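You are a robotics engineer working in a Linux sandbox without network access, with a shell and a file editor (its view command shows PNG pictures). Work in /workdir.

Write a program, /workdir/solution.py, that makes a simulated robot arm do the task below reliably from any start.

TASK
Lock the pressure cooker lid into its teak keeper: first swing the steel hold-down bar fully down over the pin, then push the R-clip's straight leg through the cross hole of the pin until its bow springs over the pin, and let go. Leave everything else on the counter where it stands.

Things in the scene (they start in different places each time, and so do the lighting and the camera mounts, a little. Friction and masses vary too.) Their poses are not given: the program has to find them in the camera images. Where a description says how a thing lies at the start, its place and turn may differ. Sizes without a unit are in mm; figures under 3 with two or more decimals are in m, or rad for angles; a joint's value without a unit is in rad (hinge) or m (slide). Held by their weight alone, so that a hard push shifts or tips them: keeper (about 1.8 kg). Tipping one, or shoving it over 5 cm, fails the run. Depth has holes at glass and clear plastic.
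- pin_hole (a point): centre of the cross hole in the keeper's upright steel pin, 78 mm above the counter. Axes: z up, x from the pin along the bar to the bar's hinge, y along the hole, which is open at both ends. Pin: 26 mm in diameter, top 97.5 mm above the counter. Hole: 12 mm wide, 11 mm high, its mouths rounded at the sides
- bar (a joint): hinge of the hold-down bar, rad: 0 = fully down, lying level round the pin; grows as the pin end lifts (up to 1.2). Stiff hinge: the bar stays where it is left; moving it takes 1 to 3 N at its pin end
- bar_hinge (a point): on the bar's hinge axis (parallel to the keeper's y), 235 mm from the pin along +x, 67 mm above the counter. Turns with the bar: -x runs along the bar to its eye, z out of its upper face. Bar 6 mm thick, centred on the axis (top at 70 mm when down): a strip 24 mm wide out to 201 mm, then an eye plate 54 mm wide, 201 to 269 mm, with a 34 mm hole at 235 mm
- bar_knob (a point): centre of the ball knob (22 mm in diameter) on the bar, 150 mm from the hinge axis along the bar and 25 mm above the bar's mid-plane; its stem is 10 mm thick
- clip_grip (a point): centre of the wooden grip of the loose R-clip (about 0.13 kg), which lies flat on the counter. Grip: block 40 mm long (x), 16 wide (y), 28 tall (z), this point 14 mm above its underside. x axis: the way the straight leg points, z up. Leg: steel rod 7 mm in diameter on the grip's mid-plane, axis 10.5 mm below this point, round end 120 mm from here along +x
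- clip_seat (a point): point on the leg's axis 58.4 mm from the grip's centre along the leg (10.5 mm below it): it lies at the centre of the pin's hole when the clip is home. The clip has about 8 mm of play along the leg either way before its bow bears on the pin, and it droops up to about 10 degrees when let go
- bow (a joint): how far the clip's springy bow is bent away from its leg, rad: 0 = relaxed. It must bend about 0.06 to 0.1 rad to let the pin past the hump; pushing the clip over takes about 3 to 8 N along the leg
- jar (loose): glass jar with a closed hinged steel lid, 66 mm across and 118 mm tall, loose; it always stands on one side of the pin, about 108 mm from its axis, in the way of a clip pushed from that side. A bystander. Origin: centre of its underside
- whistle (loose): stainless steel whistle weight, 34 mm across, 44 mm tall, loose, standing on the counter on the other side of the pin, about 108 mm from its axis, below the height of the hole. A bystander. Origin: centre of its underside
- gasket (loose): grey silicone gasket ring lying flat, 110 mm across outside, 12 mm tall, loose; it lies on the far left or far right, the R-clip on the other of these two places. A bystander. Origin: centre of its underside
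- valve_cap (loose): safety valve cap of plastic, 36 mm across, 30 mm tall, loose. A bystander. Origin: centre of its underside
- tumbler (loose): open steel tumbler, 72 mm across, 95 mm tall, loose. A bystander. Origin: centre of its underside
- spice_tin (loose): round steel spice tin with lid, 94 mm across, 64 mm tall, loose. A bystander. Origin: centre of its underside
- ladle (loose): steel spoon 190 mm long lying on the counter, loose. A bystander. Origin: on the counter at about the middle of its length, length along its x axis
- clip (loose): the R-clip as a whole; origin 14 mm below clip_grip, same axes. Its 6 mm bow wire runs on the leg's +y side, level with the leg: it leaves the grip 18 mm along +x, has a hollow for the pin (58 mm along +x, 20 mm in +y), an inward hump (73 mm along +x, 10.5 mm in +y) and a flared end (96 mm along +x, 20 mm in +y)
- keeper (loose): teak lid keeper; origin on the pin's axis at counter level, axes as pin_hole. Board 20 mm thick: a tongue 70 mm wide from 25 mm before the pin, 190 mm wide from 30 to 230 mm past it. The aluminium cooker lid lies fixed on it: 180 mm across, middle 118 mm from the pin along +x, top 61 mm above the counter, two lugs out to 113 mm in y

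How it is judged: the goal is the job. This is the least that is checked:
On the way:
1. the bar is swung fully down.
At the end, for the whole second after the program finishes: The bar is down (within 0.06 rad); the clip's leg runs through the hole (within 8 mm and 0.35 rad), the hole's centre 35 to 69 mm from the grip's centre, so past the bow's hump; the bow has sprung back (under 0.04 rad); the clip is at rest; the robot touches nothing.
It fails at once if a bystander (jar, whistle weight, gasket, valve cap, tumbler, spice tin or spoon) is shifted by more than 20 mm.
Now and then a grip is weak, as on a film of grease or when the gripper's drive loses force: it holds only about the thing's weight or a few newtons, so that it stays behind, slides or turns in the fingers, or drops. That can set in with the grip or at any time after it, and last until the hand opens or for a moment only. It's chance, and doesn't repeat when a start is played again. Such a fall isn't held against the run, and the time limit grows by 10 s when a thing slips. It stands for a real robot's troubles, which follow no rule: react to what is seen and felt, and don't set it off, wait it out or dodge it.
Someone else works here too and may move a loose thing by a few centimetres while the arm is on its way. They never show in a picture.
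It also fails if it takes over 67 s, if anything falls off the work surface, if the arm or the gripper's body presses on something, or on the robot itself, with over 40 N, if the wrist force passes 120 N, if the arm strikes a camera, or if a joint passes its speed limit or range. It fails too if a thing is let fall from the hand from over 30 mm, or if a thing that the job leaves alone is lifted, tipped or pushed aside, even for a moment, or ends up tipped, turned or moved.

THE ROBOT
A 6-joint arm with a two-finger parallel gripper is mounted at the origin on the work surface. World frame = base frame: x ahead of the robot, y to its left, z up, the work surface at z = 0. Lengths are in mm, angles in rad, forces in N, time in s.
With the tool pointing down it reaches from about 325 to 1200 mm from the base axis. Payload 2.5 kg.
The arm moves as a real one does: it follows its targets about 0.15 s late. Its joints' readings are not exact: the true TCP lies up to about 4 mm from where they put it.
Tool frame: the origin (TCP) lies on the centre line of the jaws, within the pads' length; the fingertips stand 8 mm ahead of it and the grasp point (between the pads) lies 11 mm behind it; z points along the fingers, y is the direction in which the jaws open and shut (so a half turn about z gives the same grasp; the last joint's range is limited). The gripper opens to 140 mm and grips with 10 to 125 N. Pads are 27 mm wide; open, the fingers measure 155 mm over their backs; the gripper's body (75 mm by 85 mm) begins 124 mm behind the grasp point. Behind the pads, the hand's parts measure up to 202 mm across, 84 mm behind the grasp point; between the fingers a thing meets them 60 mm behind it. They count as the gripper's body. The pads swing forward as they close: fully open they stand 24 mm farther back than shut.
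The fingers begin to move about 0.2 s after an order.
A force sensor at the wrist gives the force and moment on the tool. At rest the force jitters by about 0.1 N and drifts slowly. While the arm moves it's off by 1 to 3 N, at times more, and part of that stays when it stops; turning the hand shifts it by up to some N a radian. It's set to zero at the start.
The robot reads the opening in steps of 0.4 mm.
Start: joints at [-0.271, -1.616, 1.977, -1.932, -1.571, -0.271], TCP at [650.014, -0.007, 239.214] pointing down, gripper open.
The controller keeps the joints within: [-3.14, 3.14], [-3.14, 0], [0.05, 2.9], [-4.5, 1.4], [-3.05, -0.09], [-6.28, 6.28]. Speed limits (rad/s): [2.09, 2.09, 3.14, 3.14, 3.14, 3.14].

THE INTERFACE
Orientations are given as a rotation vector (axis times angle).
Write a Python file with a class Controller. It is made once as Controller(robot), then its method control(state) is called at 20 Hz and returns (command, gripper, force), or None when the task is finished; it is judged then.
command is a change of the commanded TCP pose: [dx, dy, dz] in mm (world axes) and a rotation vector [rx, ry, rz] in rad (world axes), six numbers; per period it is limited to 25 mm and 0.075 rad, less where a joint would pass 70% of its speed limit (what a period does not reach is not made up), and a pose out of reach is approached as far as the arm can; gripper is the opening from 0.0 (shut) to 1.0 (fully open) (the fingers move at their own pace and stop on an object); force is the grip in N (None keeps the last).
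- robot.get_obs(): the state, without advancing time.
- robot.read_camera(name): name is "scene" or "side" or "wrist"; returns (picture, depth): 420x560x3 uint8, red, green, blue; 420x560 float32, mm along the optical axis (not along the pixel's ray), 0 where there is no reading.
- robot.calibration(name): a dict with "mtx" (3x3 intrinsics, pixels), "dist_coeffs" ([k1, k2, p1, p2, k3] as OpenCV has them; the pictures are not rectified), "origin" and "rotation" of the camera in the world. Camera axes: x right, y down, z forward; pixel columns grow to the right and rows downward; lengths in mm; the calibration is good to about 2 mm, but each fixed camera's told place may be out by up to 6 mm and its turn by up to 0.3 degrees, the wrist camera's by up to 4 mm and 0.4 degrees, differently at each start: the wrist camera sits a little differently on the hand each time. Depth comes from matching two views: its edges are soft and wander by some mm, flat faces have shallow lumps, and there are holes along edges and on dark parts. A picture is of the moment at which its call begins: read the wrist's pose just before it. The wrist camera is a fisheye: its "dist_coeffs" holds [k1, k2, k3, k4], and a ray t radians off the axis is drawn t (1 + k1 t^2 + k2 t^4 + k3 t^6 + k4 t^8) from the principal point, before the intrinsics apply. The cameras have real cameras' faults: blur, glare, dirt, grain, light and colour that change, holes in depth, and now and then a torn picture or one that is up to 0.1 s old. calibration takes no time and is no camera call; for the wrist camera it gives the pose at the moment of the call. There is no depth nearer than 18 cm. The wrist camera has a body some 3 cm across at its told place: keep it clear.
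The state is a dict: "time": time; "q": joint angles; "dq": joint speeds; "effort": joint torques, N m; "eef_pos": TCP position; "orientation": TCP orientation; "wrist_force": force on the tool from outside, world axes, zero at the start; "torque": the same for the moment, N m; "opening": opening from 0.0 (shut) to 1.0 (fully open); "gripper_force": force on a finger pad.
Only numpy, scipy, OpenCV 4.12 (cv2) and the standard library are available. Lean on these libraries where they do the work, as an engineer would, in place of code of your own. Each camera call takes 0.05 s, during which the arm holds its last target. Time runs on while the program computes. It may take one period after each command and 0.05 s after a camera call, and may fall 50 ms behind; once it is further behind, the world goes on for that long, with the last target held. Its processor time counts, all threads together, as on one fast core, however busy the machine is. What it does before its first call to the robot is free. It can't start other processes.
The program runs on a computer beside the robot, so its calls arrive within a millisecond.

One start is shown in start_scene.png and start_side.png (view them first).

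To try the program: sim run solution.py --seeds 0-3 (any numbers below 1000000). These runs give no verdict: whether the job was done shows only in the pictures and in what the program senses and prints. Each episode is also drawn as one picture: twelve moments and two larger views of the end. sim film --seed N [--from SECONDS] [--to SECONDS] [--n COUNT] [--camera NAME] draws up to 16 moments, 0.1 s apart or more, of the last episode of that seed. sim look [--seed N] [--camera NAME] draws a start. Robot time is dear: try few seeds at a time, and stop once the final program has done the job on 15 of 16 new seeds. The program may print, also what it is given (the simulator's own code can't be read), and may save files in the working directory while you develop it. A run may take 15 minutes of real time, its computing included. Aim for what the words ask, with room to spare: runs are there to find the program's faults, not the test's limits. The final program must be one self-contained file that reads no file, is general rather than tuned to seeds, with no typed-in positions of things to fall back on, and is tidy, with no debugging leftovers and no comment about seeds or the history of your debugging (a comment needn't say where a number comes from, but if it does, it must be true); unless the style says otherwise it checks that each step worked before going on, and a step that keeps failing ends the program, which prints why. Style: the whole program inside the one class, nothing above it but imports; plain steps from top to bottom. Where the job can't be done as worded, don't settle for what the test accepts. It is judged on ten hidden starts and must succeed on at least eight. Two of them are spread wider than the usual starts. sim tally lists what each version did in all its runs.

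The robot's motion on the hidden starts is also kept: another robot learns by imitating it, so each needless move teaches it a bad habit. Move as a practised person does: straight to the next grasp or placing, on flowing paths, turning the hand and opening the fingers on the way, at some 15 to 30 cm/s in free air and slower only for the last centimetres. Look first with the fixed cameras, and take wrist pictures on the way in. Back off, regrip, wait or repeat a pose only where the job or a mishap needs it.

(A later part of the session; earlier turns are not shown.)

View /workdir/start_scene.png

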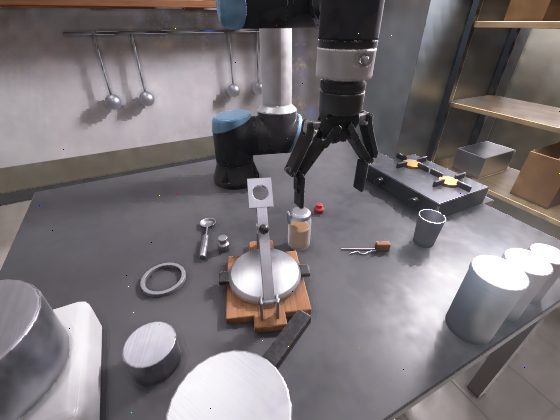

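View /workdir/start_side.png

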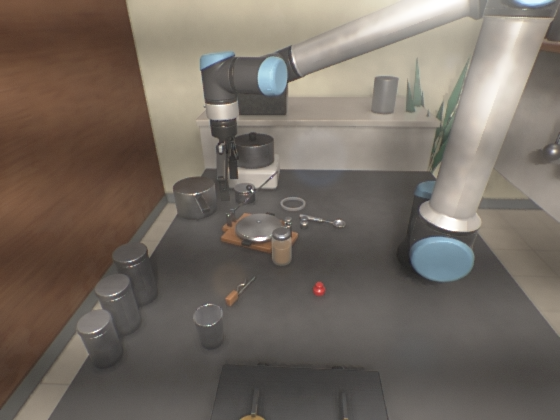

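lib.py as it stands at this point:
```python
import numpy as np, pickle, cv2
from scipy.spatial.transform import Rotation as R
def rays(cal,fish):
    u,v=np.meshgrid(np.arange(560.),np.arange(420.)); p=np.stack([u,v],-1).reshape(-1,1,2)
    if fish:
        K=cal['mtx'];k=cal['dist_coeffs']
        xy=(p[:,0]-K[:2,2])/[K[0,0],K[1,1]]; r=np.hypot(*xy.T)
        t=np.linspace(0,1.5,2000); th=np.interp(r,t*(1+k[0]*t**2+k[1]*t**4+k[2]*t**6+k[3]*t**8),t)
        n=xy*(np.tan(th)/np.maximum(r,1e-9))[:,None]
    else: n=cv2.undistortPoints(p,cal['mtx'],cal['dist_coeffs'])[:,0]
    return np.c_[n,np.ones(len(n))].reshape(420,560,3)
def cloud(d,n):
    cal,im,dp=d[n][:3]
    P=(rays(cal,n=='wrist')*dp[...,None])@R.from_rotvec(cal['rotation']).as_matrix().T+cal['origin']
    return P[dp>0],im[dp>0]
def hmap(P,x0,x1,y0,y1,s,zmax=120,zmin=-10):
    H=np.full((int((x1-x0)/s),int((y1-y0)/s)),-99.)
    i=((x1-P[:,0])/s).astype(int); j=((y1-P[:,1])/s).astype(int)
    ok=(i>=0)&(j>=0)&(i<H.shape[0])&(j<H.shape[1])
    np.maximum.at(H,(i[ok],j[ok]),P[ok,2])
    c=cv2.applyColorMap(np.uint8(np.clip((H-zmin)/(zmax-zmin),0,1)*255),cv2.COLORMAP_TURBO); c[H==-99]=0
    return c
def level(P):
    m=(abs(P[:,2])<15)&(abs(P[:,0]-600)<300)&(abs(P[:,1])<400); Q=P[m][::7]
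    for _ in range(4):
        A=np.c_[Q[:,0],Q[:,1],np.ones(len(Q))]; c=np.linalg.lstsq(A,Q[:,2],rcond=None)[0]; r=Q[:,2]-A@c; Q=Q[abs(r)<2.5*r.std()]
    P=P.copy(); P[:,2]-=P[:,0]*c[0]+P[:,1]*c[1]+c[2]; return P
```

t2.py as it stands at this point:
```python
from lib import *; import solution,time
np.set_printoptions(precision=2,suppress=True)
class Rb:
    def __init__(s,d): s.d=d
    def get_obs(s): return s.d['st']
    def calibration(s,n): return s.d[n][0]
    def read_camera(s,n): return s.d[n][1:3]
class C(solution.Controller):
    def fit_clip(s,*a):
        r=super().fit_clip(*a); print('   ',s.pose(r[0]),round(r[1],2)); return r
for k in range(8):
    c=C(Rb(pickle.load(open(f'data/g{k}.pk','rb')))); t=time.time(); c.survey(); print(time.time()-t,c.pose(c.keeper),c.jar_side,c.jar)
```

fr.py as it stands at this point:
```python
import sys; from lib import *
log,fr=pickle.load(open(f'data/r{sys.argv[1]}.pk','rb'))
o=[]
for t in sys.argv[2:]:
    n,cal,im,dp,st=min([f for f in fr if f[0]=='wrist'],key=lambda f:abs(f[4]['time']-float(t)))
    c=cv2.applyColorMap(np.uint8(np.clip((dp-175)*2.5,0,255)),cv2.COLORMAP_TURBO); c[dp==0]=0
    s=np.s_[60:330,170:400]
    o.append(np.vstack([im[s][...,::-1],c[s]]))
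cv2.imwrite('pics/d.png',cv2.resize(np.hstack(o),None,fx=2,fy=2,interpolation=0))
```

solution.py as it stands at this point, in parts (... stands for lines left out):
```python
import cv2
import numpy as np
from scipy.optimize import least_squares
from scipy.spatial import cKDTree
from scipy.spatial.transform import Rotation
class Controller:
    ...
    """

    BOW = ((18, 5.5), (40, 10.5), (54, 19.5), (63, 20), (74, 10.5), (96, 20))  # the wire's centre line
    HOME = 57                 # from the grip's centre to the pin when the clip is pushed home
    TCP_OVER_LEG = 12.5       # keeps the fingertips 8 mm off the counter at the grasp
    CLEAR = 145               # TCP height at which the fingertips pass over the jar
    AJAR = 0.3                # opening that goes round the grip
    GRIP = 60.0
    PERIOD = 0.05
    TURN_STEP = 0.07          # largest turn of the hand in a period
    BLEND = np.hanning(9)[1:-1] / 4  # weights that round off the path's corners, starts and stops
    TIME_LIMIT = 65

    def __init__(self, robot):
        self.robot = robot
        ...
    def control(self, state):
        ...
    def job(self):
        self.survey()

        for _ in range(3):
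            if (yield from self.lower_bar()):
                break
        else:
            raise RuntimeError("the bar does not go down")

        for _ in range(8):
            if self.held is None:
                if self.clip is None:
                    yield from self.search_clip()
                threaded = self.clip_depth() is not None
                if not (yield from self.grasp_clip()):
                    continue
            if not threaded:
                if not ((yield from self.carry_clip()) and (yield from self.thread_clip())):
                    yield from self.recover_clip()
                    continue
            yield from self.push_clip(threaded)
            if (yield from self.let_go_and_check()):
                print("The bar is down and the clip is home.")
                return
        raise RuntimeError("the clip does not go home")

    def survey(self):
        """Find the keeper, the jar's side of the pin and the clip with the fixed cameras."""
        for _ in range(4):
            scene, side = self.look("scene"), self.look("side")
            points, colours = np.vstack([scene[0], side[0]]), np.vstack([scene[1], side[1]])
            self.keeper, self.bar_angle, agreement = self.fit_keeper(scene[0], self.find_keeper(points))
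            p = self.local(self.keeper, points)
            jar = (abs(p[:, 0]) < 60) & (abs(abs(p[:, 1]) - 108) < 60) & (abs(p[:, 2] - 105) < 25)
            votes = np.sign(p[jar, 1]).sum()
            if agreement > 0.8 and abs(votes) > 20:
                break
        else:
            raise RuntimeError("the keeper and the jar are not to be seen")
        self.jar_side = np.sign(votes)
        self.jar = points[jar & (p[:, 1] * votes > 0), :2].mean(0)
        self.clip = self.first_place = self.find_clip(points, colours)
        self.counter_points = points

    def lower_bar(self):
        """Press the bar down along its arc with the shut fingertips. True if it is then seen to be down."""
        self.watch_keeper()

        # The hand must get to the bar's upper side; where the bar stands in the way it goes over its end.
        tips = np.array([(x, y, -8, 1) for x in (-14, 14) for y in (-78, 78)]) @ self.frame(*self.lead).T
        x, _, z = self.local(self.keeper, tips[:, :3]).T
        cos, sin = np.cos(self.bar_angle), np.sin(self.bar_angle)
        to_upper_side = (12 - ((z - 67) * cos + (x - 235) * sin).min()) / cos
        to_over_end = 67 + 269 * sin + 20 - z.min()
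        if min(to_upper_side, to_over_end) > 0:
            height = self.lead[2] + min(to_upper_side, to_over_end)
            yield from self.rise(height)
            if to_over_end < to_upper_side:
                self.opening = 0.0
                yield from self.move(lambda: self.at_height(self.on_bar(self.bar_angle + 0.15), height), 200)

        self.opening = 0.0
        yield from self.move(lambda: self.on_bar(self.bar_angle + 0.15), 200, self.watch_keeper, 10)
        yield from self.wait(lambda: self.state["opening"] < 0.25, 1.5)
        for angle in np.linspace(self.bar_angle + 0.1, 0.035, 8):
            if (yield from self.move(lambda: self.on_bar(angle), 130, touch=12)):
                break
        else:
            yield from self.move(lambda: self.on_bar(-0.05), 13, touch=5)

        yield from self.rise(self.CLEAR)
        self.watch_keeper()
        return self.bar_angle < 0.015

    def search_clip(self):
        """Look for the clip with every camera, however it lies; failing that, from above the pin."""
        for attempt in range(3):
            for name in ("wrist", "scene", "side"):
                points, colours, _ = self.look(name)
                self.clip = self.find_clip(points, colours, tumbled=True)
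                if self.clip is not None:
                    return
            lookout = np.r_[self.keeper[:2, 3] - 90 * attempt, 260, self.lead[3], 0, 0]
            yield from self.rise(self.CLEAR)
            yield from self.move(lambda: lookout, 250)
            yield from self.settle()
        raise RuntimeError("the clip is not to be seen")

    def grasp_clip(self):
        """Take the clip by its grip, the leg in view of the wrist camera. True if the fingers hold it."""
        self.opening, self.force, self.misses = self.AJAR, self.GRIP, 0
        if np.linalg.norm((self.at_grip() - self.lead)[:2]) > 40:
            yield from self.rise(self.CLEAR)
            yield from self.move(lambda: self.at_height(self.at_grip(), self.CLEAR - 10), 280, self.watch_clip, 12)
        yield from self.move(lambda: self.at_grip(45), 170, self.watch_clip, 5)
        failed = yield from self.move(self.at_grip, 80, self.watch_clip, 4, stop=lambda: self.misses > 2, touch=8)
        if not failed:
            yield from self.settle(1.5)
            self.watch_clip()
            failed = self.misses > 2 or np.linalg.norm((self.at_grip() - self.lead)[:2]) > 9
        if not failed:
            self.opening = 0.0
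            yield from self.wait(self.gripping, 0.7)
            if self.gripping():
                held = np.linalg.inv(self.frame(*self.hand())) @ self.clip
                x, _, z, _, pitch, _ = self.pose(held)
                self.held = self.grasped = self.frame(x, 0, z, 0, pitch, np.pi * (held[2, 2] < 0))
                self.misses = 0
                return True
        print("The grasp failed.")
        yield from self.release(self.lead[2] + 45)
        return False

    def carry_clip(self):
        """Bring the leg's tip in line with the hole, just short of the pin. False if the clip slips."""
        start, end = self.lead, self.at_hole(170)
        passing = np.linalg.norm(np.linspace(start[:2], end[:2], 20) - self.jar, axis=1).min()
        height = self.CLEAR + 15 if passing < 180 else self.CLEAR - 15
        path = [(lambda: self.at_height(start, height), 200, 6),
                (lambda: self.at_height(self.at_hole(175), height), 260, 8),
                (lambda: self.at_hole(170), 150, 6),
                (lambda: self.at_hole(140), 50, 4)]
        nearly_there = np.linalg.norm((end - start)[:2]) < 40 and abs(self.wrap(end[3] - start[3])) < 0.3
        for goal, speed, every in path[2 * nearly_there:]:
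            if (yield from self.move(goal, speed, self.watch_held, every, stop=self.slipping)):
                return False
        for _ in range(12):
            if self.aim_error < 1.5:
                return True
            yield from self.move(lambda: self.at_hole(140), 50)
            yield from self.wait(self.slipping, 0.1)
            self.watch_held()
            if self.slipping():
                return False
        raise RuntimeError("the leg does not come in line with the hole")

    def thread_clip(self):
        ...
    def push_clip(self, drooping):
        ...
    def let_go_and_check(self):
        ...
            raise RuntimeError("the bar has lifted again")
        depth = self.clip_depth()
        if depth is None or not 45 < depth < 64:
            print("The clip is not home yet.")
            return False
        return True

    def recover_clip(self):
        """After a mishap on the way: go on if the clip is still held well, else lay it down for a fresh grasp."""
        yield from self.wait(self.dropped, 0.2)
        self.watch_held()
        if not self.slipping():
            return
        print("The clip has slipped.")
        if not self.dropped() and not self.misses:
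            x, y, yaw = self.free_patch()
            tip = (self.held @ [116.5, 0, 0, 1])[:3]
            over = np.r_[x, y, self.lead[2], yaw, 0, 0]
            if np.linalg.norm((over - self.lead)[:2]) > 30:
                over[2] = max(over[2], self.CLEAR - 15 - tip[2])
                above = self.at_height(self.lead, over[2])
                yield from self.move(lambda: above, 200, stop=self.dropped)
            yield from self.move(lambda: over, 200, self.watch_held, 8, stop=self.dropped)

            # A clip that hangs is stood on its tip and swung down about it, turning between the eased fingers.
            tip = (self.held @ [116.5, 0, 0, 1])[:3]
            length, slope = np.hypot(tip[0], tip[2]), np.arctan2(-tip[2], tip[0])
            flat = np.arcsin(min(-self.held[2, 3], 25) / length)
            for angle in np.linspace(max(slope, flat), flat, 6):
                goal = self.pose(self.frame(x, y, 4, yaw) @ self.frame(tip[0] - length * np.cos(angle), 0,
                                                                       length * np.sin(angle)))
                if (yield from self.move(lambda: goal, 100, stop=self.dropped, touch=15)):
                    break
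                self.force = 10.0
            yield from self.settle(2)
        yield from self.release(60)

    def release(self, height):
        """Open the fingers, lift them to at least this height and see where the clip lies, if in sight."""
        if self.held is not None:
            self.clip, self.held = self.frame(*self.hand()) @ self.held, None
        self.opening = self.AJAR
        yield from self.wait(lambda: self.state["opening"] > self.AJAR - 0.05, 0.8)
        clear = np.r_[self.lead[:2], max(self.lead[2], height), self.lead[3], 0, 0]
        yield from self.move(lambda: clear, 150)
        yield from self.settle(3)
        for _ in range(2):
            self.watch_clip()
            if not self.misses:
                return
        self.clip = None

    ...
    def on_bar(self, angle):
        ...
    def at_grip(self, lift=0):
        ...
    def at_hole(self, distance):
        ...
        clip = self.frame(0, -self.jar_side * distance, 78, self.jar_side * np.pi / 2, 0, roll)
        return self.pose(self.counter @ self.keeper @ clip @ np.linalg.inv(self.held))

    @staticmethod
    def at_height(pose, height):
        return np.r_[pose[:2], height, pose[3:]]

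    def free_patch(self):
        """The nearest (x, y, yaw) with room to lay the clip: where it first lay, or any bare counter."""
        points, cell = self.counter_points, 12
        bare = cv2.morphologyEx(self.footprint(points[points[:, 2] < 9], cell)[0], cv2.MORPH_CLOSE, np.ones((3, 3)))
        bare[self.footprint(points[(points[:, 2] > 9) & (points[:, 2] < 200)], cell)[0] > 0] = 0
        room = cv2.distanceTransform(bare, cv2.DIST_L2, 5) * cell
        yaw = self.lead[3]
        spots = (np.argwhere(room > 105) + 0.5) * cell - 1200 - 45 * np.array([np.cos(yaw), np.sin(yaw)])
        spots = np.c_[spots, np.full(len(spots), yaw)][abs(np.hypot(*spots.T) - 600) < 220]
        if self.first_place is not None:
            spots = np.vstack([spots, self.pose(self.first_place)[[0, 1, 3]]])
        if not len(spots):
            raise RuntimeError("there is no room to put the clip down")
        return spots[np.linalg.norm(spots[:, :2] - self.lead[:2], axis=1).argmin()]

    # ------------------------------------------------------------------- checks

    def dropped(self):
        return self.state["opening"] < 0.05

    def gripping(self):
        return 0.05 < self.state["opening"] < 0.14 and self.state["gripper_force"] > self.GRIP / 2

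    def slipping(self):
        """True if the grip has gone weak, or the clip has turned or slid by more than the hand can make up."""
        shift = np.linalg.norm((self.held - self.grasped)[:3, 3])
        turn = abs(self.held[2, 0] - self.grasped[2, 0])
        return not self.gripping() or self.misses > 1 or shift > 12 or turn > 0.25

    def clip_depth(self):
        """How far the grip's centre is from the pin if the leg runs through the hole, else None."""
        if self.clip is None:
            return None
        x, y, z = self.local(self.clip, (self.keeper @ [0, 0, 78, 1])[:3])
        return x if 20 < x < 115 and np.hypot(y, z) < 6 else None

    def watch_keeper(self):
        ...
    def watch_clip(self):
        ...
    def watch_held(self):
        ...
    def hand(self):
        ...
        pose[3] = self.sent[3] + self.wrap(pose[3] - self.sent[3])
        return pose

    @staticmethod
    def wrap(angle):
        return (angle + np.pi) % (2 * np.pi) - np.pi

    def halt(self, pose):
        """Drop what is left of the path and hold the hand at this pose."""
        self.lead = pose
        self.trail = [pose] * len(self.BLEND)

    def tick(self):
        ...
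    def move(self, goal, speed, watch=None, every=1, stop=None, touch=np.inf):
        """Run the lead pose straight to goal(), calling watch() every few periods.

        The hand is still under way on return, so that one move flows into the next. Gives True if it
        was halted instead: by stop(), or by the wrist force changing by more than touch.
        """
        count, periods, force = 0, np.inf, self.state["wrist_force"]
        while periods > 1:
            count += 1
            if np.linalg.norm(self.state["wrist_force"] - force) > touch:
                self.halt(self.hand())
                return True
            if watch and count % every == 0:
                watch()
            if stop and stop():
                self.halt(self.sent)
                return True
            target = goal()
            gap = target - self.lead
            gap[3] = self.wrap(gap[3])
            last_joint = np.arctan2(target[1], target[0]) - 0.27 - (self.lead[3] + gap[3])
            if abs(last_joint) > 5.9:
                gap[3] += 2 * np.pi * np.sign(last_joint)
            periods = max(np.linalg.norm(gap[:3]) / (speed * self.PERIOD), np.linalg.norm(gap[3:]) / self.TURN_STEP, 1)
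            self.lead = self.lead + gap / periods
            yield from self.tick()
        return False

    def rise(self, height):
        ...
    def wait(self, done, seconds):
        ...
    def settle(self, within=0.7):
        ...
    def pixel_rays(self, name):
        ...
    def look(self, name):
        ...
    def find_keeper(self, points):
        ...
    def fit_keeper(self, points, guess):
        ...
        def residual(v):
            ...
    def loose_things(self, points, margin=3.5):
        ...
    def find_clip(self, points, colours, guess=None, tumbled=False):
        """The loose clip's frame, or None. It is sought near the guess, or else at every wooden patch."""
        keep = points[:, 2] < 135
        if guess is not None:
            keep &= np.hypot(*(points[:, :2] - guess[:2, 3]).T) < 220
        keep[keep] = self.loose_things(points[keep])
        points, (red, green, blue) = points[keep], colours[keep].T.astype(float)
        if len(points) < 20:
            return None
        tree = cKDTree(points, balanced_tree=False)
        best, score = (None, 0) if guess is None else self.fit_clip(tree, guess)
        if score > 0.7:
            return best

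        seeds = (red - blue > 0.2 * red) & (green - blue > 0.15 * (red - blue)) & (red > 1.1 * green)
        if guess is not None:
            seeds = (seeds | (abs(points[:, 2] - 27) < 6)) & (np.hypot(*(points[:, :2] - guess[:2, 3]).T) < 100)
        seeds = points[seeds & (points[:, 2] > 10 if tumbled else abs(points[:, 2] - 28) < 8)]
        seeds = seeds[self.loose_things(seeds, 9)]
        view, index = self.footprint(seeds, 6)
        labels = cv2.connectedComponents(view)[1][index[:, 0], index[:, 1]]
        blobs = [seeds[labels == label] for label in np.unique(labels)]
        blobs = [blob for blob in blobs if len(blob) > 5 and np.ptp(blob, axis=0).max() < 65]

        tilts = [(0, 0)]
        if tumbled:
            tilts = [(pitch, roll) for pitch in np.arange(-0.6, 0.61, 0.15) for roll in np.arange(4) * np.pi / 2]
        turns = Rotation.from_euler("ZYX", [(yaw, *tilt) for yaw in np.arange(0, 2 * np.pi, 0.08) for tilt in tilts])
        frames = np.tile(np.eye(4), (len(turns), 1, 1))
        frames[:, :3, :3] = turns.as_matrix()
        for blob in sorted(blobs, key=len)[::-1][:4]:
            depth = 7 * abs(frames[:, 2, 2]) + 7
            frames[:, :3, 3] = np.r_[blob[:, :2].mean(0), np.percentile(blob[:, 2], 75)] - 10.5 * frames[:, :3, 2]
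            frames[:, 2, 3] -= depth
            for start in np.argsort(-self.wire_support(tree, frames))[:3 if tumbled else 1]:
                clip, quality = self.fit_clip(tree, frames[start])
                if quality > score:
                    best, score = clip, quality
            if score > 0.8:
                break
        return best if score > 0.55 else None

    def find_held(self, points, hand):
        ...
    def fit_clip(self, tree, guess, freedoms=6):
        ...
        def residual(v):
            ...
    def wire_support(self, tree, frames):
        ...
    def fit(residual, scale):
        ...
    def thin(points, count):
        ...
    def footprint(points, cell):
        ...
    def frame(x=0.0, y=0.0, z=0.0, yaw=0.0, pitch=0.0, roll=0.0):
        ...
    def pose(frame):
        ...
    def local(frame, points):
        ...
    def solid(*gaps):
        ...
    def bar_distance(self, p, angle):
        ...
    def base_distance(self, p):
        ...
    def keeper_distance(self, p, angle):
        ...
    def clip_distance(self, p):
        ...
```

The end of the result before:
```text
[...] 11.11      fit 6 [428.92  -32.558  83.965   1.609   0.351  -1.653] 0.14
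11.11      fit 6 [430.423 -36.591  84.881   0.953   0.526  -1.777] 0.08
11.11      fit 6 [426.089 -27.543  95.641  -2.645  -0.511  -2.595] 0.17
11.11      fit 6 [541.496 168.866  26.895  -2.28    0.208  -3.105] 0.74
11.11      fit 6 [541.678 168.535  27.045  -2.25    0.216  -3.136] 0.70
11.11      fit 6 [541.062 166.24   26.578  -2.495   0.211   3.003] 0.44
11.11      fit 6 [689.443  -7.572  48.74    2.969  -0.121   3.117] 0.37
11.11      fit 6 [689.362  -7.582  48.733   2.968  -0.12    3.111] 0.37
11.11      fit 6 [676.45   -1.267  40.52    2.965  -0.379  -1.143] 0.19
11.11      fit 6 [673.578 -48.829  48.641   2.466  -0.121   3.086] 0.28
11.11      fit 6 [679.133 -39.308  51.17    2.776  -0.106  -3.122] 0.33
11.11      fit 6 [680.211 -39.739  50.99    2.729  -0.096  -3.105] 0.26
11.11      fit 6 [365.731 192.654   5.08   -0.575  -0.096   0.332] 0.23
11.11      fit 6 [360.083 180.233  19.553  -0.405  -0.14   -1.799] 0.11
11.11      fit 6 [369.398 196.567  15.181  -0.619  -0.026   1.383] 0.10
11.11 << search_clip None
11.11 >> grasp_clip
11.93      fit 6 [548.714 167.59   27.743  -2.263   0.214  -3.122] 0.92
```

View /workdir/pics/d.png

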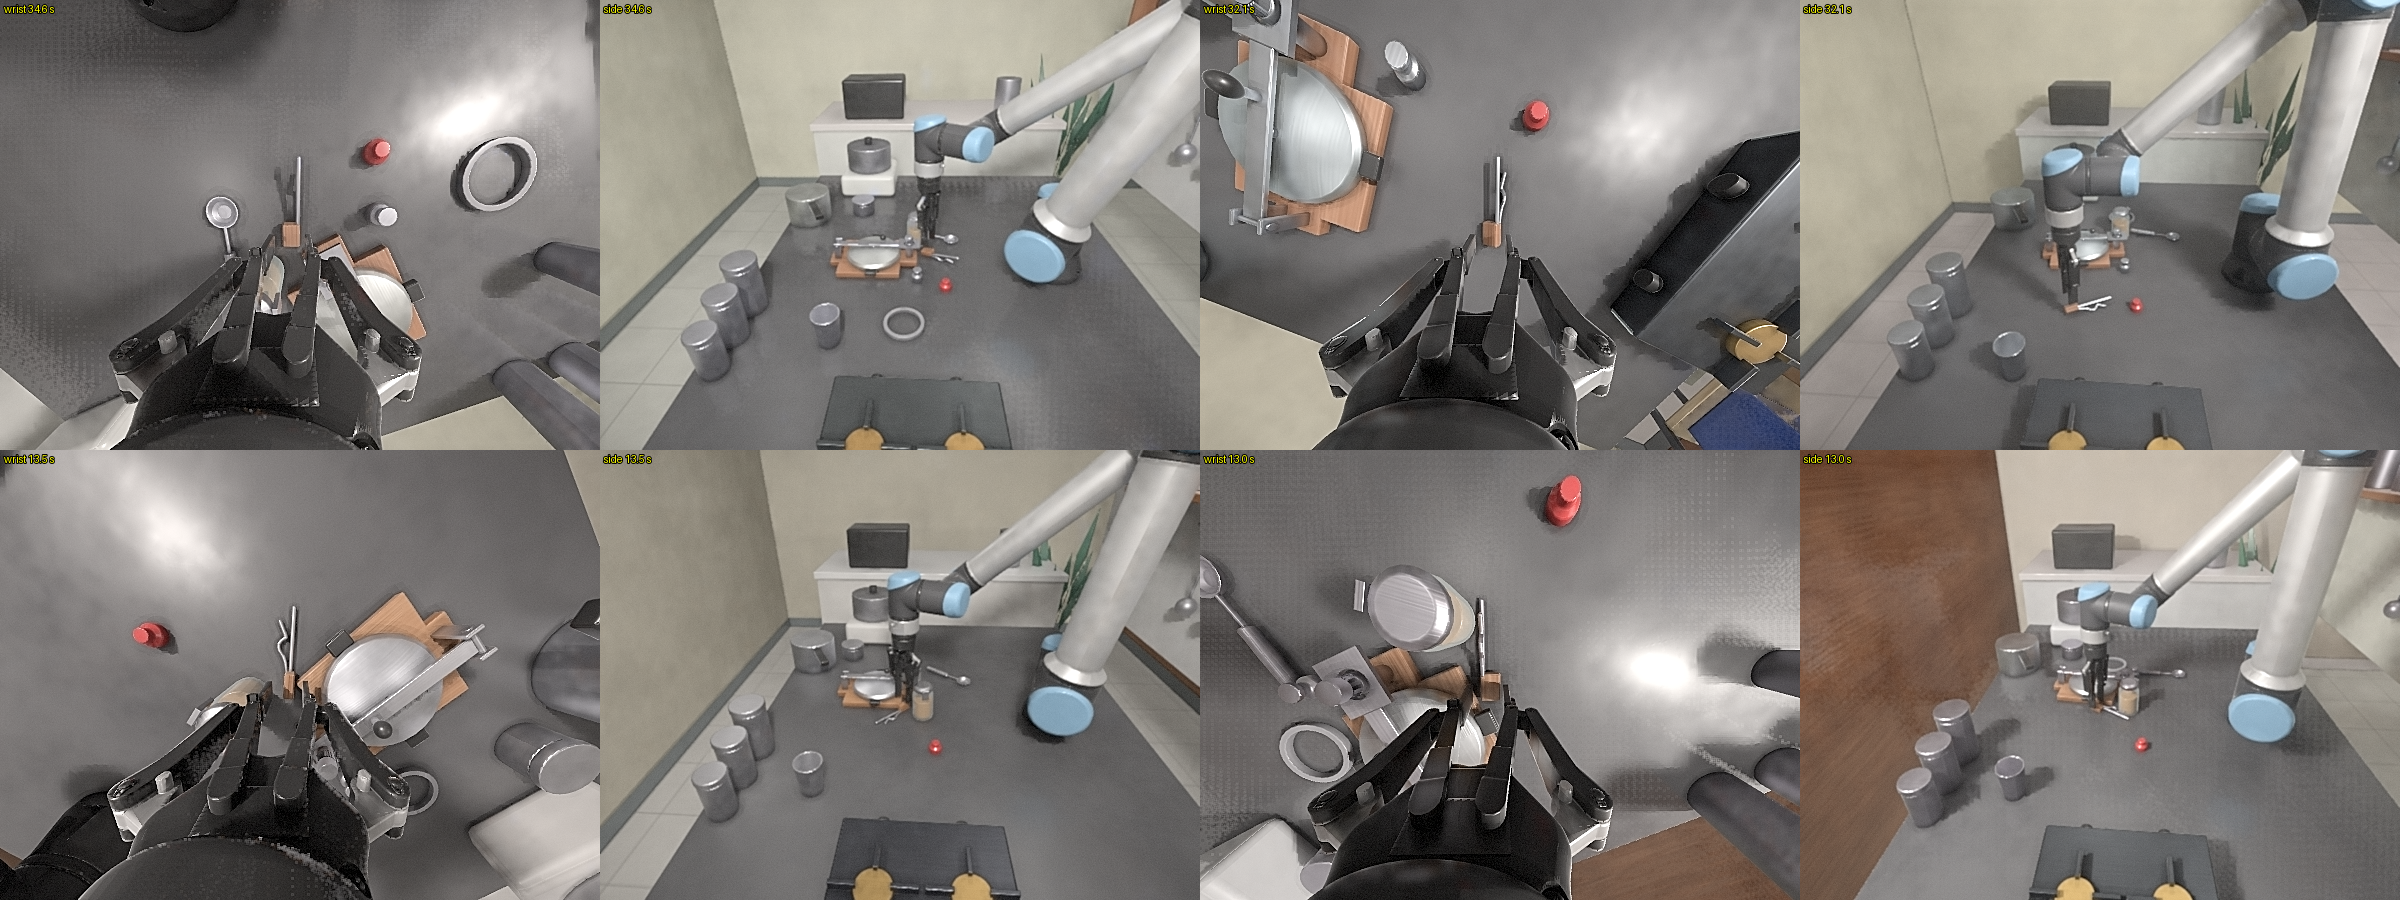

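```bash
cd /workdir; cat > t4.py <<'E'
from lib import *; import solution
np.set_printoptions(precision=1,suppress=True)
log,fr=pickle.load(open('data/r6099.pk','rb'))
c=solution.Controller.__new__(solution.Controller)
for n,cal,im,dp,st in fr:
    if n=='scene':
        P,_=cloud({n:(cal,np.zeros((420,560,3)),dp/10.)},n); P=level(P)
        H=np.eye(4);H[:3,:3]=R.from_rotvec(st['orientation']).as_matrix()*[1,-1,-1];H[:3,3]=st['eef_pos']
        p=c.local(H,P); p=p[(np.hypot(p[:,0],p[:,1])<115)&(p[:,2]>-15)]; print(st['opening'],c.pose(H))
        for z in range(-10,330,15):
            q=p[abs(p[:,2]-z)<5]
            if len(q)>3: print(z,len(q),np.percentile(q[:,0],[1,99]),np.percentile(q[:,1],[1,99]))
    if n=='side' and st['time']<1:
        P,_=cloud({n:(cal,np.zeros((420,560,3)),dp/10.)},n); P=level(P)
        m=(P[:,0]>830)&(P[:,0]<1000)&(abs(P[:,1])<500); print('far max',np.percentile(P[m,2],[90,99,100]))
E
python3 t4.py
```

```text
0.998785714285714 [650.   -0.  239.2   0.   -0.   -0. ]
5 10 [-41.1 -10.6] [-67.9 106.8]
20 48 [-31.9   8.1] [-75.8  98.1]
35 82 [-102.4    9.3] [-76.9  96.5]
50 82 [-40.2   9.8] [-80.6  92.5]
65 98 [-32.4   9.5] [-81.   92.8]
80 106 [-25.6  13.2] [-89.6  81.1]
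95 216 [-44.7   9.4] [-97.5 104.6]
110 201 [-44.    8.4] [-92.9  86.9]
125 244 [-29.1   8.7] [-85.3  81.6]
140 353 [-26.1  13.5] [-77.7  77.3]
155 266 [-26.3  15.9] [-71.4  70.8]
170 391 [-33.5  15. ] [-66.2  71.7]
185 104 [-20.9  29.3] [-35.2  53.2]
200 202 [-24.5  33.2] [-34.6  36.7]
215 266 [-15.6  34. ] [-35.7  26.3]
230 309 [-55.7  34.1] [-34.7  33.4]
245 322 [-25.9  40.7] [-42.2  28.8]
260 426 [-21.1  40.6] [-42.4  29.5]
275 457 [-16.5  46.2] [-42.5  36.4]
290 445 [-17.1  41. ] [-42.4  34.7]
305 472 [-112.6   41.7] [-42.3  31. ]
320 592 [-106.8   40.6] [-42.4  47.4]
far max [147.6 168.4 172.5]
0.30089999999999995 [512.3 166.  160.   -2.1   0.    0. ]
-10 9 [-14.9   9.9] [-46.6  19.1]
5 41 [-18.3  11.4] [-53.5  26.4]
20 35 [-20.   13.4] [-53.1  26.6]
35 40 [-10.1  13.3] [-69.4  30.2]
50 51 [-10.9  13.9] [-93.6  31.2]
65 40 [-20.5  18.1] [-73.3  44.8]
80 59 [-13.8  13.2] [-94.   49.4]
95 51 [-23.7  12.6] [-94.4  51.3]
110 57 [-19.4  12.6] [-41.8  52.2]
125 58 [-12.9  15.6] [-23.8  53.2]
140 66 [-15.5  16.8] [-31.8  56.5]
155 97 [-15.1  19.4] [-75.8  61. ]
170 81 [-15.4  17.8] [-36.8  43.8]
185 52 [-27.4  25.4] [-23.1  34.4]
200 127 [-45.9  34.9] [-34.1  34.3]
215 137 [-44.5  34.9] [-31.2  35. ]
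230 130 [-30.2  35.9] [-1.5 34.6]
245 141 [-42.7  40.8] [-21.7  42.1]
260 187 [-43.   40.8] [-20.2  42.1]
275 190 [-41.   41.7] [-10.7  41.6]
290 164 [-38.3  43.1] [-15.7  41.7]
305 149 [-37.7  44.2] [-46.1  40.7]
320 314 [-44.6  99.6] [-73.2  41.8]
```

```bash
cd /workdir; python3 - <<'E'
s=open('solution.py').read()
def rep(a,b,n=1):
    global s
    assert s.count(a)>=1,a
    s=s.replace(a,b)
def section(start,end,new):
    global s
    i=s.index(start); j=s.index(end,i); s=s[:i]+new+s[j:]

rep('''    GRIP = 60.0
''','''    WIDE = 0.42               # opening that goes round the grip's ends
    GRIP = 60.0               # N
    MAX_TILT = 1.1            # of the hand, when it lays the clip down
    CELL = 6                  # of the map of heights
''')
rep('''                if not (yield from self.grasp_clip()):
''','''                if not threaded and self.lies_badly():
                    yield from self.set_clip_right()
                    continue
                if not (yield from self.grasp_clip()):
''')
section("        self.jar = points[jar","    def lower_bar",'''        self.clip = self.find_clip(points, colours)
        self.map_heights(points)

''')
section("    def search_clip","    def grasp_clip",'''    def search_clip(self):
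        """Look for the clip with every camera, however it lies; failing that, from higher up."""
        for lookout in (self.lead[:2], self.keeper[:2, 3], None):
            for name in ("wrist", "scene", "side"):
                points, colours, _ = self.look(name)
                in_reach = abs(np.hypot(points[:, 0], points[:, 1]) - 560) < 300
                self.clip = self.find_clip(points[in_reach], colours[in_reach], tumbled=True)
                if self.clip is not None:
                    return
            if lookout is not None:
                yield from self.rise(self.CLEAR)
                yield from self.move(lambda: np.r_[lookout, 260, self.lead[3], 0, 0], 250)
                yield from self.settle()
        raise RuntimeError("the clip is not to be seen")

''')
rep('''        if np.linalg.norm((self.at_grip() - self.lead)[:2]) > 40:
''','''        if np.linalg.norm((self.at_grip() - self.lead)[:2]) > 40 or self.turn_to(self.at_grip()) > 0.4:
''')
rep("yield from self.move(lambda: self.at_grip(45), 170, self.watch_clip, 5)\n        failed = yield from self.move(self.at_grip, 80, self.watch_clip, 4, stop=lambda: self.misses > 2, touch=8)",
'''lost = lambda: self.misses > 2
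        failed = ((yield from self.move(lambda: self.at_grip(40), 170, self.watch_clip, 5, stop=lost, touch=10))
                  or (yield from self.move(self.at_grip, 70, self.watch_clip, 4, stop=lost, touch=7)))''')
rep("failed = self.misses > 2 or np.linalg.norm((self.at_grip() - self.lead)[:2]) > 9",
    "failed = lost() or np.linalg.norm((self.at_grip() - self.lead)[:2]) > 9")
section("        start, end = self.lead, self.at_hole(170)","        path = [",'''        start, end = self.lead, self.at_hole(175)
        height = max(self.height_to_pass(start, end), end[2] + 12)
''')
rep("abs(self.wrap(end[3] - start[3])) < 0.3","self.turn_to(end) < 0.3")
section("        if not self.dropped() and not self.misses:\n","    def release",'''        yield from self.lay_clip_down()

    def set_clip_right(self):
        """Take a clip that lies on its side or in a tight spot by its grip's ends, and lay it flat in the open."""
        print("The clip cannot be used as it lies.")
        self.opening, self.force = self.WIDE, self.GRIP
        yield from self.rise(self.CLEAR)
        above = self.at_height(self.at_ends(), self.CLEAR)
        yield from self.move(lambda: above, 250)
        yield from self.settle(2)
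        self.watch_clip()
        grasp = self.at_ends()
        yield from self.move(lambda: self.at_height(grasp, self.CLEAR), 150)
        failed = ((yield from self.move(lambda: self.at_height(grasp, grasp[2] + 25), 120, touch=10))
                  or (yield from self.move(lambda: grasp, 30, touch=6)))
        if not failed:
            yield from self.settle(1.5)
            self.opening = 0.0
            yield from self.wait(lambda: self.state["gripper_force"] > self.GRIP / 2, 0.7)
            failed = not 0.23 < self.state["opening"] < 0.33
        if failed:
            print("The grasp failed.")
            yield from self.release(self.lead[2] + 45)
            return
        self.held = np.linalg.inv(self.frame(*self.hand())) @ self.clip
        yield from self.lay_clip_down()

    def lay_clip_down(self):
        """Lay the held clip on the nearest free patch, tilting the hand to level it, and let go."""
        if not self.dropped() and not self.misses:
            start, (down, first_touch) = self.lead, self.free_patch()
            height = max(start[2], first_touch + 15, self.height_to_pass(start, down))
            for pose, speed in ((self.at_height(start, height), 150), (self.at_height(down, height), 150),
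                                (self.at_height(down, first_touch + 15), 120)):
                if (yield from self.move(lambda: pose, speed, stop=self.dropped, touch=12)):
                    break
            else:
                self.force = 10.0  # lets a clip that lands tip first turn between the pads
                yield from self.move(lambda: down, 30, stop=self.dropped, touch=6)
                yield from self.settle(2)
        yield from self.release(70 if self.dropped() else self.lead[2] + 50)

''')
rep('''        self.opening = self.AJAR
        yield from self.wait(lambda: self.state["opening"] > self.AJAR - 0.05, 0.8)
        clear = np.r_[self.lead[:2], max(self.lead[2], height), self.lead[3], 0, 0]
        yield from self.move(lambda: clear, 150)
''','''        self.opening = self.WIDE if self.state["opening"] > 0.2 else self.AJAR
        yield from self.wait(lambda: self.state["opening"] > self.opening - 0.05, 0.8)
        yield from self.rise(height)
        upright = self.lead * [1, 1, 1, 1, 0, 0]
        yield from self.move(lambda: upright, 150)
''')
section("    def free_patch","    # ------------------------------------------------------------------- checks",'''    def at_ends(self):
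        """The fingers round the grip's ends and clear of the leg, tilted so as to leave less tilt for laying down."""
        along, top = self.clip[:3, 0], self.clip[:3, 2]
        up = np.cross(along, np.cross([0, 0, 1], along))
        up /= np.linalg.norm(up)
        aside = np.cross(along, up)
        roll = np.arctan2(top @ aside, top @ up)
        lying = abs(roll) > 0.5
        for tilt in (0.45, 0.25, 0, -0.25, -0.45) if lying else (0, 0.25, -0.25, 0.45, -0.45):
            back = up * np.cos(tilt) + aside * np.copysign(1, roll) * np.sin(tilt)
            tip_drop = 8 * np.cos(tilt) + 14 * abs(np.sin(tilt))
            shift = np.copysign(22, roll) * aside if lying else 0
            place = self.clip[:3, 3] + shift
            place[2] = max((self.clip @ [0, 0, 10.5, 1])[2] - 3, 5) + tip_drop + 4 * (not lying)
            frames = np.tile(np.eye(4), (2, 1, 1))
            for frame, jaws in zip(frames, (along, -along)):
                frame[:3] = np.c_[np.cross(jaws, back), jaws, back, place]
            frames = frames[(self.headroom(frames, self.hand_marks(self.WIDE)) > 0) & self.reachable(frames)]
            if len(frames):
                return min(map(self.pose, frames), key=self.turn_to)
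        raise RuntimeError("the clip lies where the hand has no room to take it")

    def free_patch(self):
        """The nearest pose that lays the held clip's grip on bare counter, and the height at which the clip touches."""
        top = self.held[:3, 2] * (-1 if self.held[2, 2] < -0.8 else 1)
        axis = np.cross(top, [0, 0, 1])
        tilt = Rotation.from_rotvec(axis / (np.linalg.norm(axis) + 1e-9) * min(np.arccos(top[2]), self.MAX_TILT))
        hand, clip = self.hand_marks(self.WIDE), self.clip_marks(0)
        first_touch = -tilt.apply(clip)[:, 2].min()
        grip = self.local(np.linalg.inv(self.held), np.array([(0, y, z) for y in (-8, 8) for z in (-3.5, 24.5)]))
        height = max(-tilt.apply(grip)[:, 2].min(), 5 - tilt.apply(hand)[:, 2].min())

        x, y, turn = np.mgrid[-240:241:20, -240:241:20, -3:3.1:0.5].reshape(3, -1)
        order = np.argsort(np.hypot(x, y) + 70 * abs(turn))
        frames = np.tile(np.eye(4), (len(order), 1, 1))
        frames[:, :3, :3] = (Rotation.from_euler("z", self.lead[3] + turn[order]) * tilt).as_matrix()
        frames[:, :3, 3] = np.c_[self.lead[0] + x[order], self.lead[1] + y[order], np.full(len(order), height)]
        frames = frames[self.reachable(frames)]
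        frames = frames[(self.heights_under(frames, self.clip_marks(40)) == 0).all(1)]
        for batch in np.array_split(frames, len(frames) // 50 + 1):
            roomy = batch[self.headroom(batch, hand[hand[:, 2] > 50]) > 15]
            if len(roomy):
                return self.pose(roomy[0]), max(first_touch, height)
        raise RuntimeError("there is no room to lay the clip down")

    # ------------------------------------------------------------ room to move

    def map_heights(self, points):
        """A top view of how high things stand, without the bar, the clip and the robot's hand."""
        points = points[points[:, 2] < 190]
        p = self.local(self.keeper, points)
        on_keeper = (abs(p[:, 0] - 117) < 165) & (abs(p[:, 1]) < 125)
        on_keeper[on_keeper] = self.keeper_distance(p[on_keeper], self.bar_angle) < 12
        raised = (points[:, 2] > 9) & ~on_keeper
        if self.clip is not None:
            raised[raised] = self.clip_distance(self.local(self.clip, points[raised])) > 12
        things = points[raised]
        things = things[cKDTree(things, balanced_tree=False).query(things, [5])[0][:, 0] < 10]  # no stray points

        seen = cv2.morphologyEx(self.footprint(points, self.CELL)[0], cv2.MORPH_CLOSE, np.ones((5, 5)))
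        self.heights = np.where(seen, 0, 2).astype(np.float32)  # what is not seen is not bare counter
        np.maximum.at(self.heights, tuple(self.footprint(things, self.CELL)[1].T), things[:, 2])
        self.heights = cv2.morphologyEx(self.heights, cv2.MORPH_CLOSE, np.ones((3, 3)))

    def heights_under(self, frames, marks):
        """How high things stand under each mark of the hand, for each of its frames."""
        spots = marks @ frames[:, :3, :3].transpose(0, 2, 1) + frames[:, None, :3, 3]
        row, column = ((spots[..., :2] + 1200) / self.CELL).astype(int).clip(0, len(self.heights) - 1).transpose(2, 0, 1)
        x, y, _ = self.local(self.keeper, spots).transpose(2, 0, 1)
        y = abs(y)
        keeper = np.select([np.hypot(x - 85, y) < 14, np.hypot(x, y) < 16, (abs(x - 235) < 16) & (y < 26),
                            (abs(x) < 36) & (y < 29), (abs(x - 118) < 118) & (y < 14), np.hypot(x - 118, y) < 92,
                            (abs(x - 118) < 20) & (y < 115), (abs(x - 130) < 102) & (y < 97),
                            (abs(x - 117) < 145) & (y < 37)],
                           [103, 98, 80, 70, 70, np.interp(np.hypot(x - 118, y), [18, 50, 90], [56, 53, 40]), 36, 20, 20])
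        return np.maximum(self.heights[row, column], keeper)

    def headroom(self, frames, marks):
        """For each frame of the hand, the least height of its marks over what stands there."""
        z = marks @ frames[:, 2, :3].T + frames[:, 2, 3]
        return (z.T - self.heights_under(frames, marks)).min(1)

    def height_to_pass(self, start, end):
        """The TCP height at which hand and held clip clear everything between two poses."""
        gap = end - start
        gap[3] = self.turn_by(end)
        frames = np.array([self.frame(*self.at_height(start + gap * s, 0)) for s in np.linspace(0, 1, 30)])
        return 22 - self.headroom(frames, np.vstack([self.hand_marks(self.AJAR), self.clip_marks(25)])).min()

    @staticmethod
    def reachable(frames):
        """Which hand frames keep the fingers and the wrist at an easy distance ahead of the base."""
        tcp, wrist = frames[:, :2, 3], frames[:, :2, 3] + 340 * frames[:, :2, 2]
        return (tcp[:, 0] > 250) & (abs(np.hypot(*tcp.T) - 600) < 270) & (abs(np.hypot(*wrist.T) - 700) < 370)

    @staticmethod
    def hand_marks(opening):
        """Points on the fingers, their links, the body and the camera, in the hand's frame."""
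        gap = 70 * opening
        fingers = [(x, side * y, z) for x in (-14, 0, 14) for side in (-1, 1) for y in (gap, gap + 9) for z in (-8, 35)]
        links = [(x, y * (gap + width), z) for z, width in ((60, 24), (80, 29), (105, 32), (135, 36))
                 for x in (-20, 0, 20) for y in np.linspace(-1, 1, 7)]
        body = [(x, y, z) for z in range(135, 420, 35) for x in (-48, 0, 48) for y in (-48, 0, 48)]
        return np.array(fingers + links + body + [(96, 13, 200)])

    def clip_marks(self, margin):
        """Points over the held clip's underside and this far round it, in the hand's frame."""
        grid = np.array([(x, y, -3.5) for x in np.linspace(-20 - margin, 120 + margin, 18)
                         for y in np.linspace(-8 - margin, 23 + margin, 8)])
        grip = np.array([(x, y, 24.5) for x in (-20, 20) for y in (-8, 8)])
        across = np.vstack([grid, grip]) @ self.held[:3, :3].T
        if margin and abs(self.held[2, 1]) > 0.5:
            across = np.vstack([across, (grid[:, [0, 2, 1]] + [0, 10, 0]) @ self.held[:3, :3].T])
        return across + self.held[:3, 3]

''')
rep('''    def clip_depth(self):''','''    def lies_badly(self):
        """True if the loose clip is on its side or aslant, or leaves the hand no room."""
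        room = self.headroom(self.frame(*self.at_grip())[None], self.hand_marks(self.AJAR))[0]
        return abs(self.clip[2, 1]) > 0.4 or abs(self.clip[2, 0]) > 0.35 or room < -2

    def clip_depth(self):''')
section("            target = goal()","            periods = max(",'''            target = goal()
            gap = target - self.lead
            gap[3] = self.turn_by(target)
''')
rep('''    def halt(self, pose):''','''    def turn_by(self, pose):
        """The yaw from the lead to a pose: the short way, unless that takes the last joint near its limit."""
        turn = self.wrap(pose[3] - self.lead[3])
        last_joint = np.arctan2(pose[1], pose[0]) - np.arcsin(174 / np.hypot(pose[0], pose[1])) - self.lead[3] - turn
        return turn + 2 * np.pi * np.sign(last_joint) * (abs(last_joint) > 6.0)

    def turn_to(self, pose):
        return abs(self.turn_by(pose))

    def halt(self, pose):''')
rep("return best if score > 0.55 else None","return best if score > 0.6 else None")
open('solution.py','w').write(s)
s=open('wrap.txt').read()
rep("recover_clip","recover_clip set_clip_right lay_clip_down")
rep("    def tamper",'''    def lies_badly(s):
        r=super().lies_badly(); s.say('room',s.headroom(s.frame(*s.at_grip())[None], s.hand_marks(s.AJAR)),s.pose(s.clip),r); return r
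    def height_to_pass(s,a,b):
        r=super().height_to_pass(a,b); s.say('pass',a,b,r); return r
    def tamper''')
rep("        s.log.append(","        if s.txt and len(s.log)%10==0: open('data/r%d.txt'%(s.robot.frames[0][1]['origin'][0]*100%100000),'w').write('\\n'.join(s.txt)+'\\n')\n        if len(s.log)==3: print('tag %d'%(s.robot.frames[0][1]['origin'][0]*100%100000))\n        s.log.append(")
open('wrap.txt','w').write(s)
E
cat > t2.py <<'E'
from lib import *; import solution,time
np.set_printoptions(precision=2,suppress=True)
class Rb:
    def __init__(s,d): s.d=d
    def get_obs(s): return s.d['st']
    def calibration(s,n): return s.d[n][0]
    def read_camera(s,n): return s.d[n][1:3]
o=[]
for k in range(8):
    c=solution.Controller(Rb(pickle.load(open(f'data/g{k}.pk','rb')))); t=time.time(); c.survey(); t=time.time()-t
    room=c.headroom(c.frame(*c.at_grip())[None], c.hand_marks(c.AJAR))
    c.held=c.frame(0,0,-12.5); c.lead=c.at_grip(); t1=time.time(); h=c.height_to_pass(c.lead,c.at_hole(175)); t1=time.time()-t1
    print(round(t,3),room,round(h),round(t1,3),c.pose(c.clip),c.jar_side, c.free_patch())
    c.clip=c.clip@c.frame(0,0,4.5,0,0,np.pi/2); g=c.at_ends(); c.lead=g; c.held=np.linalg.inv(c.frame(*g))@c.clip; t=time.time(); d=c.free_patch(); print('    ',g,c.pose(c.held),d,c.pose(c.frame(*d[0])@c.held),time.time()-t)
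    o.append(cv2.applyColorMap(np.uint8(np.clip(np.sqrt(c.heights[210:380,90:310])*20,0,255)),cv2.COLORMAP_TURBO)[::-1,::-1])
cv2.imwrite('pics/d.png',cv2.resize(np.vstack([np.hstack(o[:4]),np.hstack(o[4:])]),None,fx=2,fy=2,interpolation=0))
E
OMP_NUM_THREADS=1 python3 t2.py
```

View /workdir/pics/d.png

```text
0.258 [8.] 131 0.004 [511.49 263.8    3.03   0.21  -0.     0.02] -1.0 (array([511.54, 243.58,  16.  ,  -0.29,   0.  ,   0.  ]), np.float64(16.0))
     [516.01 242.17  18.29  -1.36   0.45   0.  ] [-15.13  -0.   -19.27   1.57   0.     1.14] (array([516.01, 222.17,  26.05,  -1.36,  -1.1 ,  -0.  ]), np.float64(26.051574679232)) [518.12 212.08   3.83   0.21   0.     0.04] 0.28264403343200684
0.221 [8.] 108 0.002 [ 627.05 -346.57    2.87    1.8    -0.     -0.02] 1.0 (array([ 666.84, -346.65,   16.  ,    1.8 ,    0.  ,    0.  ]), np.float64(16.0))
     [ 648.4  -341.68   18.29    0.23    0.45    0.  ] [-15.06  -0.04 -19.41   1.57   0.     1.1 ] (array([ 628.4 , -301.68,   25.73,   -0.27,   -1.1 ,    0.  ]), np.float64(25.725528343039507)) [ 638.47 -304.53    3.5     1.3     0.      0.  ] 0.16364336013793945
0.237 [8.] 108 0.002 [ 500.82 -177.77    2.8    -1.56    0.      0.05] 1.0 (array([ 500.32, -177.78,   16.  ,   -1.56,    0.  ,    0.  ]), np.float64(16.0))
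     [ 478.61 -177.91   18.29    0.01   -0.45    0.  ] [ 15.02  -0.01 -19.48  -1.57   0.     1.17] (array([ 498.61, -177.91,   26.26,   -0.49,    1.1 ,    0.  ]), np.float64(26.261042206488963)) [ 489.32 -172.92    4.04   -2.06    0.      0.07] 0.1927180290222168
0.227 [8.] 215 0.002 [396.69 374.9    2.02   0.15  -0.01   0.03] -1.0 (array([396.62, 334.52,  16.  ,   0.15,   0.  ,   0.  ]), np.float64(16.0))
     [399.92 352.98  18.29  -1.42   0.45   0.01] [-14.69  -0.14 -20.17   1.57   0.     1.16] (array([419.92, 352.98,  26.18,   1.58,  -1.1 ,   0.  ]), np.float64(26.17655690985691)) [419.91 364.3    3.94  -3.13   0.     0.06] 0.23989176750183105
0.238 [8.] 159 0.002 [ 577.47 -192.92    3.11   -2.2    -0.      0.04] -1.0 (array([ 577.13, -192.67,   16.  ,   -2.2 ,    0.  ,    0.  ]), np.float64(16.0))
     [ 559.51 -179.9    18.29    2.51    0.45    0.  ] [-15.16  -0.   -19.19   1.57   0.     1.16] (array([ 519.51, -159.9 ,   26.2 ,   -2.77,   -1.1 ,   -0.  ]), np.float64(26.196783169043066)) [ 509.99 -163.62    3.98   -1.2    -0.      0.06] 0.231611967086792
0.241 [8.] 171 0.002 [437.85 358.84   2.52   0.17  -0.     0.05] 1.0 (array([437.9 , 358.29,  16.  ,   0.17,   0.  ,   0.  ]), np.float64(16.0))
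     [441.66 336.94  16.21  -1.4    0.25   0.  ] [-19.04  -0.04 -14.36   1.57   0.     1.37] (array([401.66, 276.94,  29.01,  -0.9 ,  -1.1 ,  -0.  ]), np.float64(29.01272505466684)) [404.23 273.66   5.53   0.67   0.     0.27] 0.18290257453918457
0.229 [8.] 159 0.002 [454.34 309.3    2.5   -1.44  -0.01   0.05] 1.0 (array([453.83, 309.33,  16.  ,  -1.44,   0.  ,   0.  ]), np.float64(16.0))
     [432.3  306.55  18.29  -3.01   0.45   0.01] [-14.89  -0.1  -19.75   1.57   0.     1.17] (array([432.3 , 306.55,  26.27,  -3.01,  -1.1 ,   0.  ]), np.float64(26.266198914035396)) [421.53 305.24   4.04  -1.44   0.     0.07] 0.19488263130187988
0.269 [8.] 192 0.002 [ 661.66 -201.94    3.12   -2.83    0.      0.01] -1.0 (array([ 641.6 , -221.83,   16.  ,   -2.83,    0.  ,    0.  ]), np.float64(16.0))
     [ 654.9  -180.95   18.29   -1.26   -0.45    0.  ] [ 15.17  -0.02 -19.18  -1.57   0.     1.13] (array([ 514.9 , -280.95,   25.97,   -1.76,    1.1 ,   -0.  ]), np.float64(25.972250682205853)) [ 516.8  -270.92    3.76    2.95    0.      0.03] 0.2573122978210449
```

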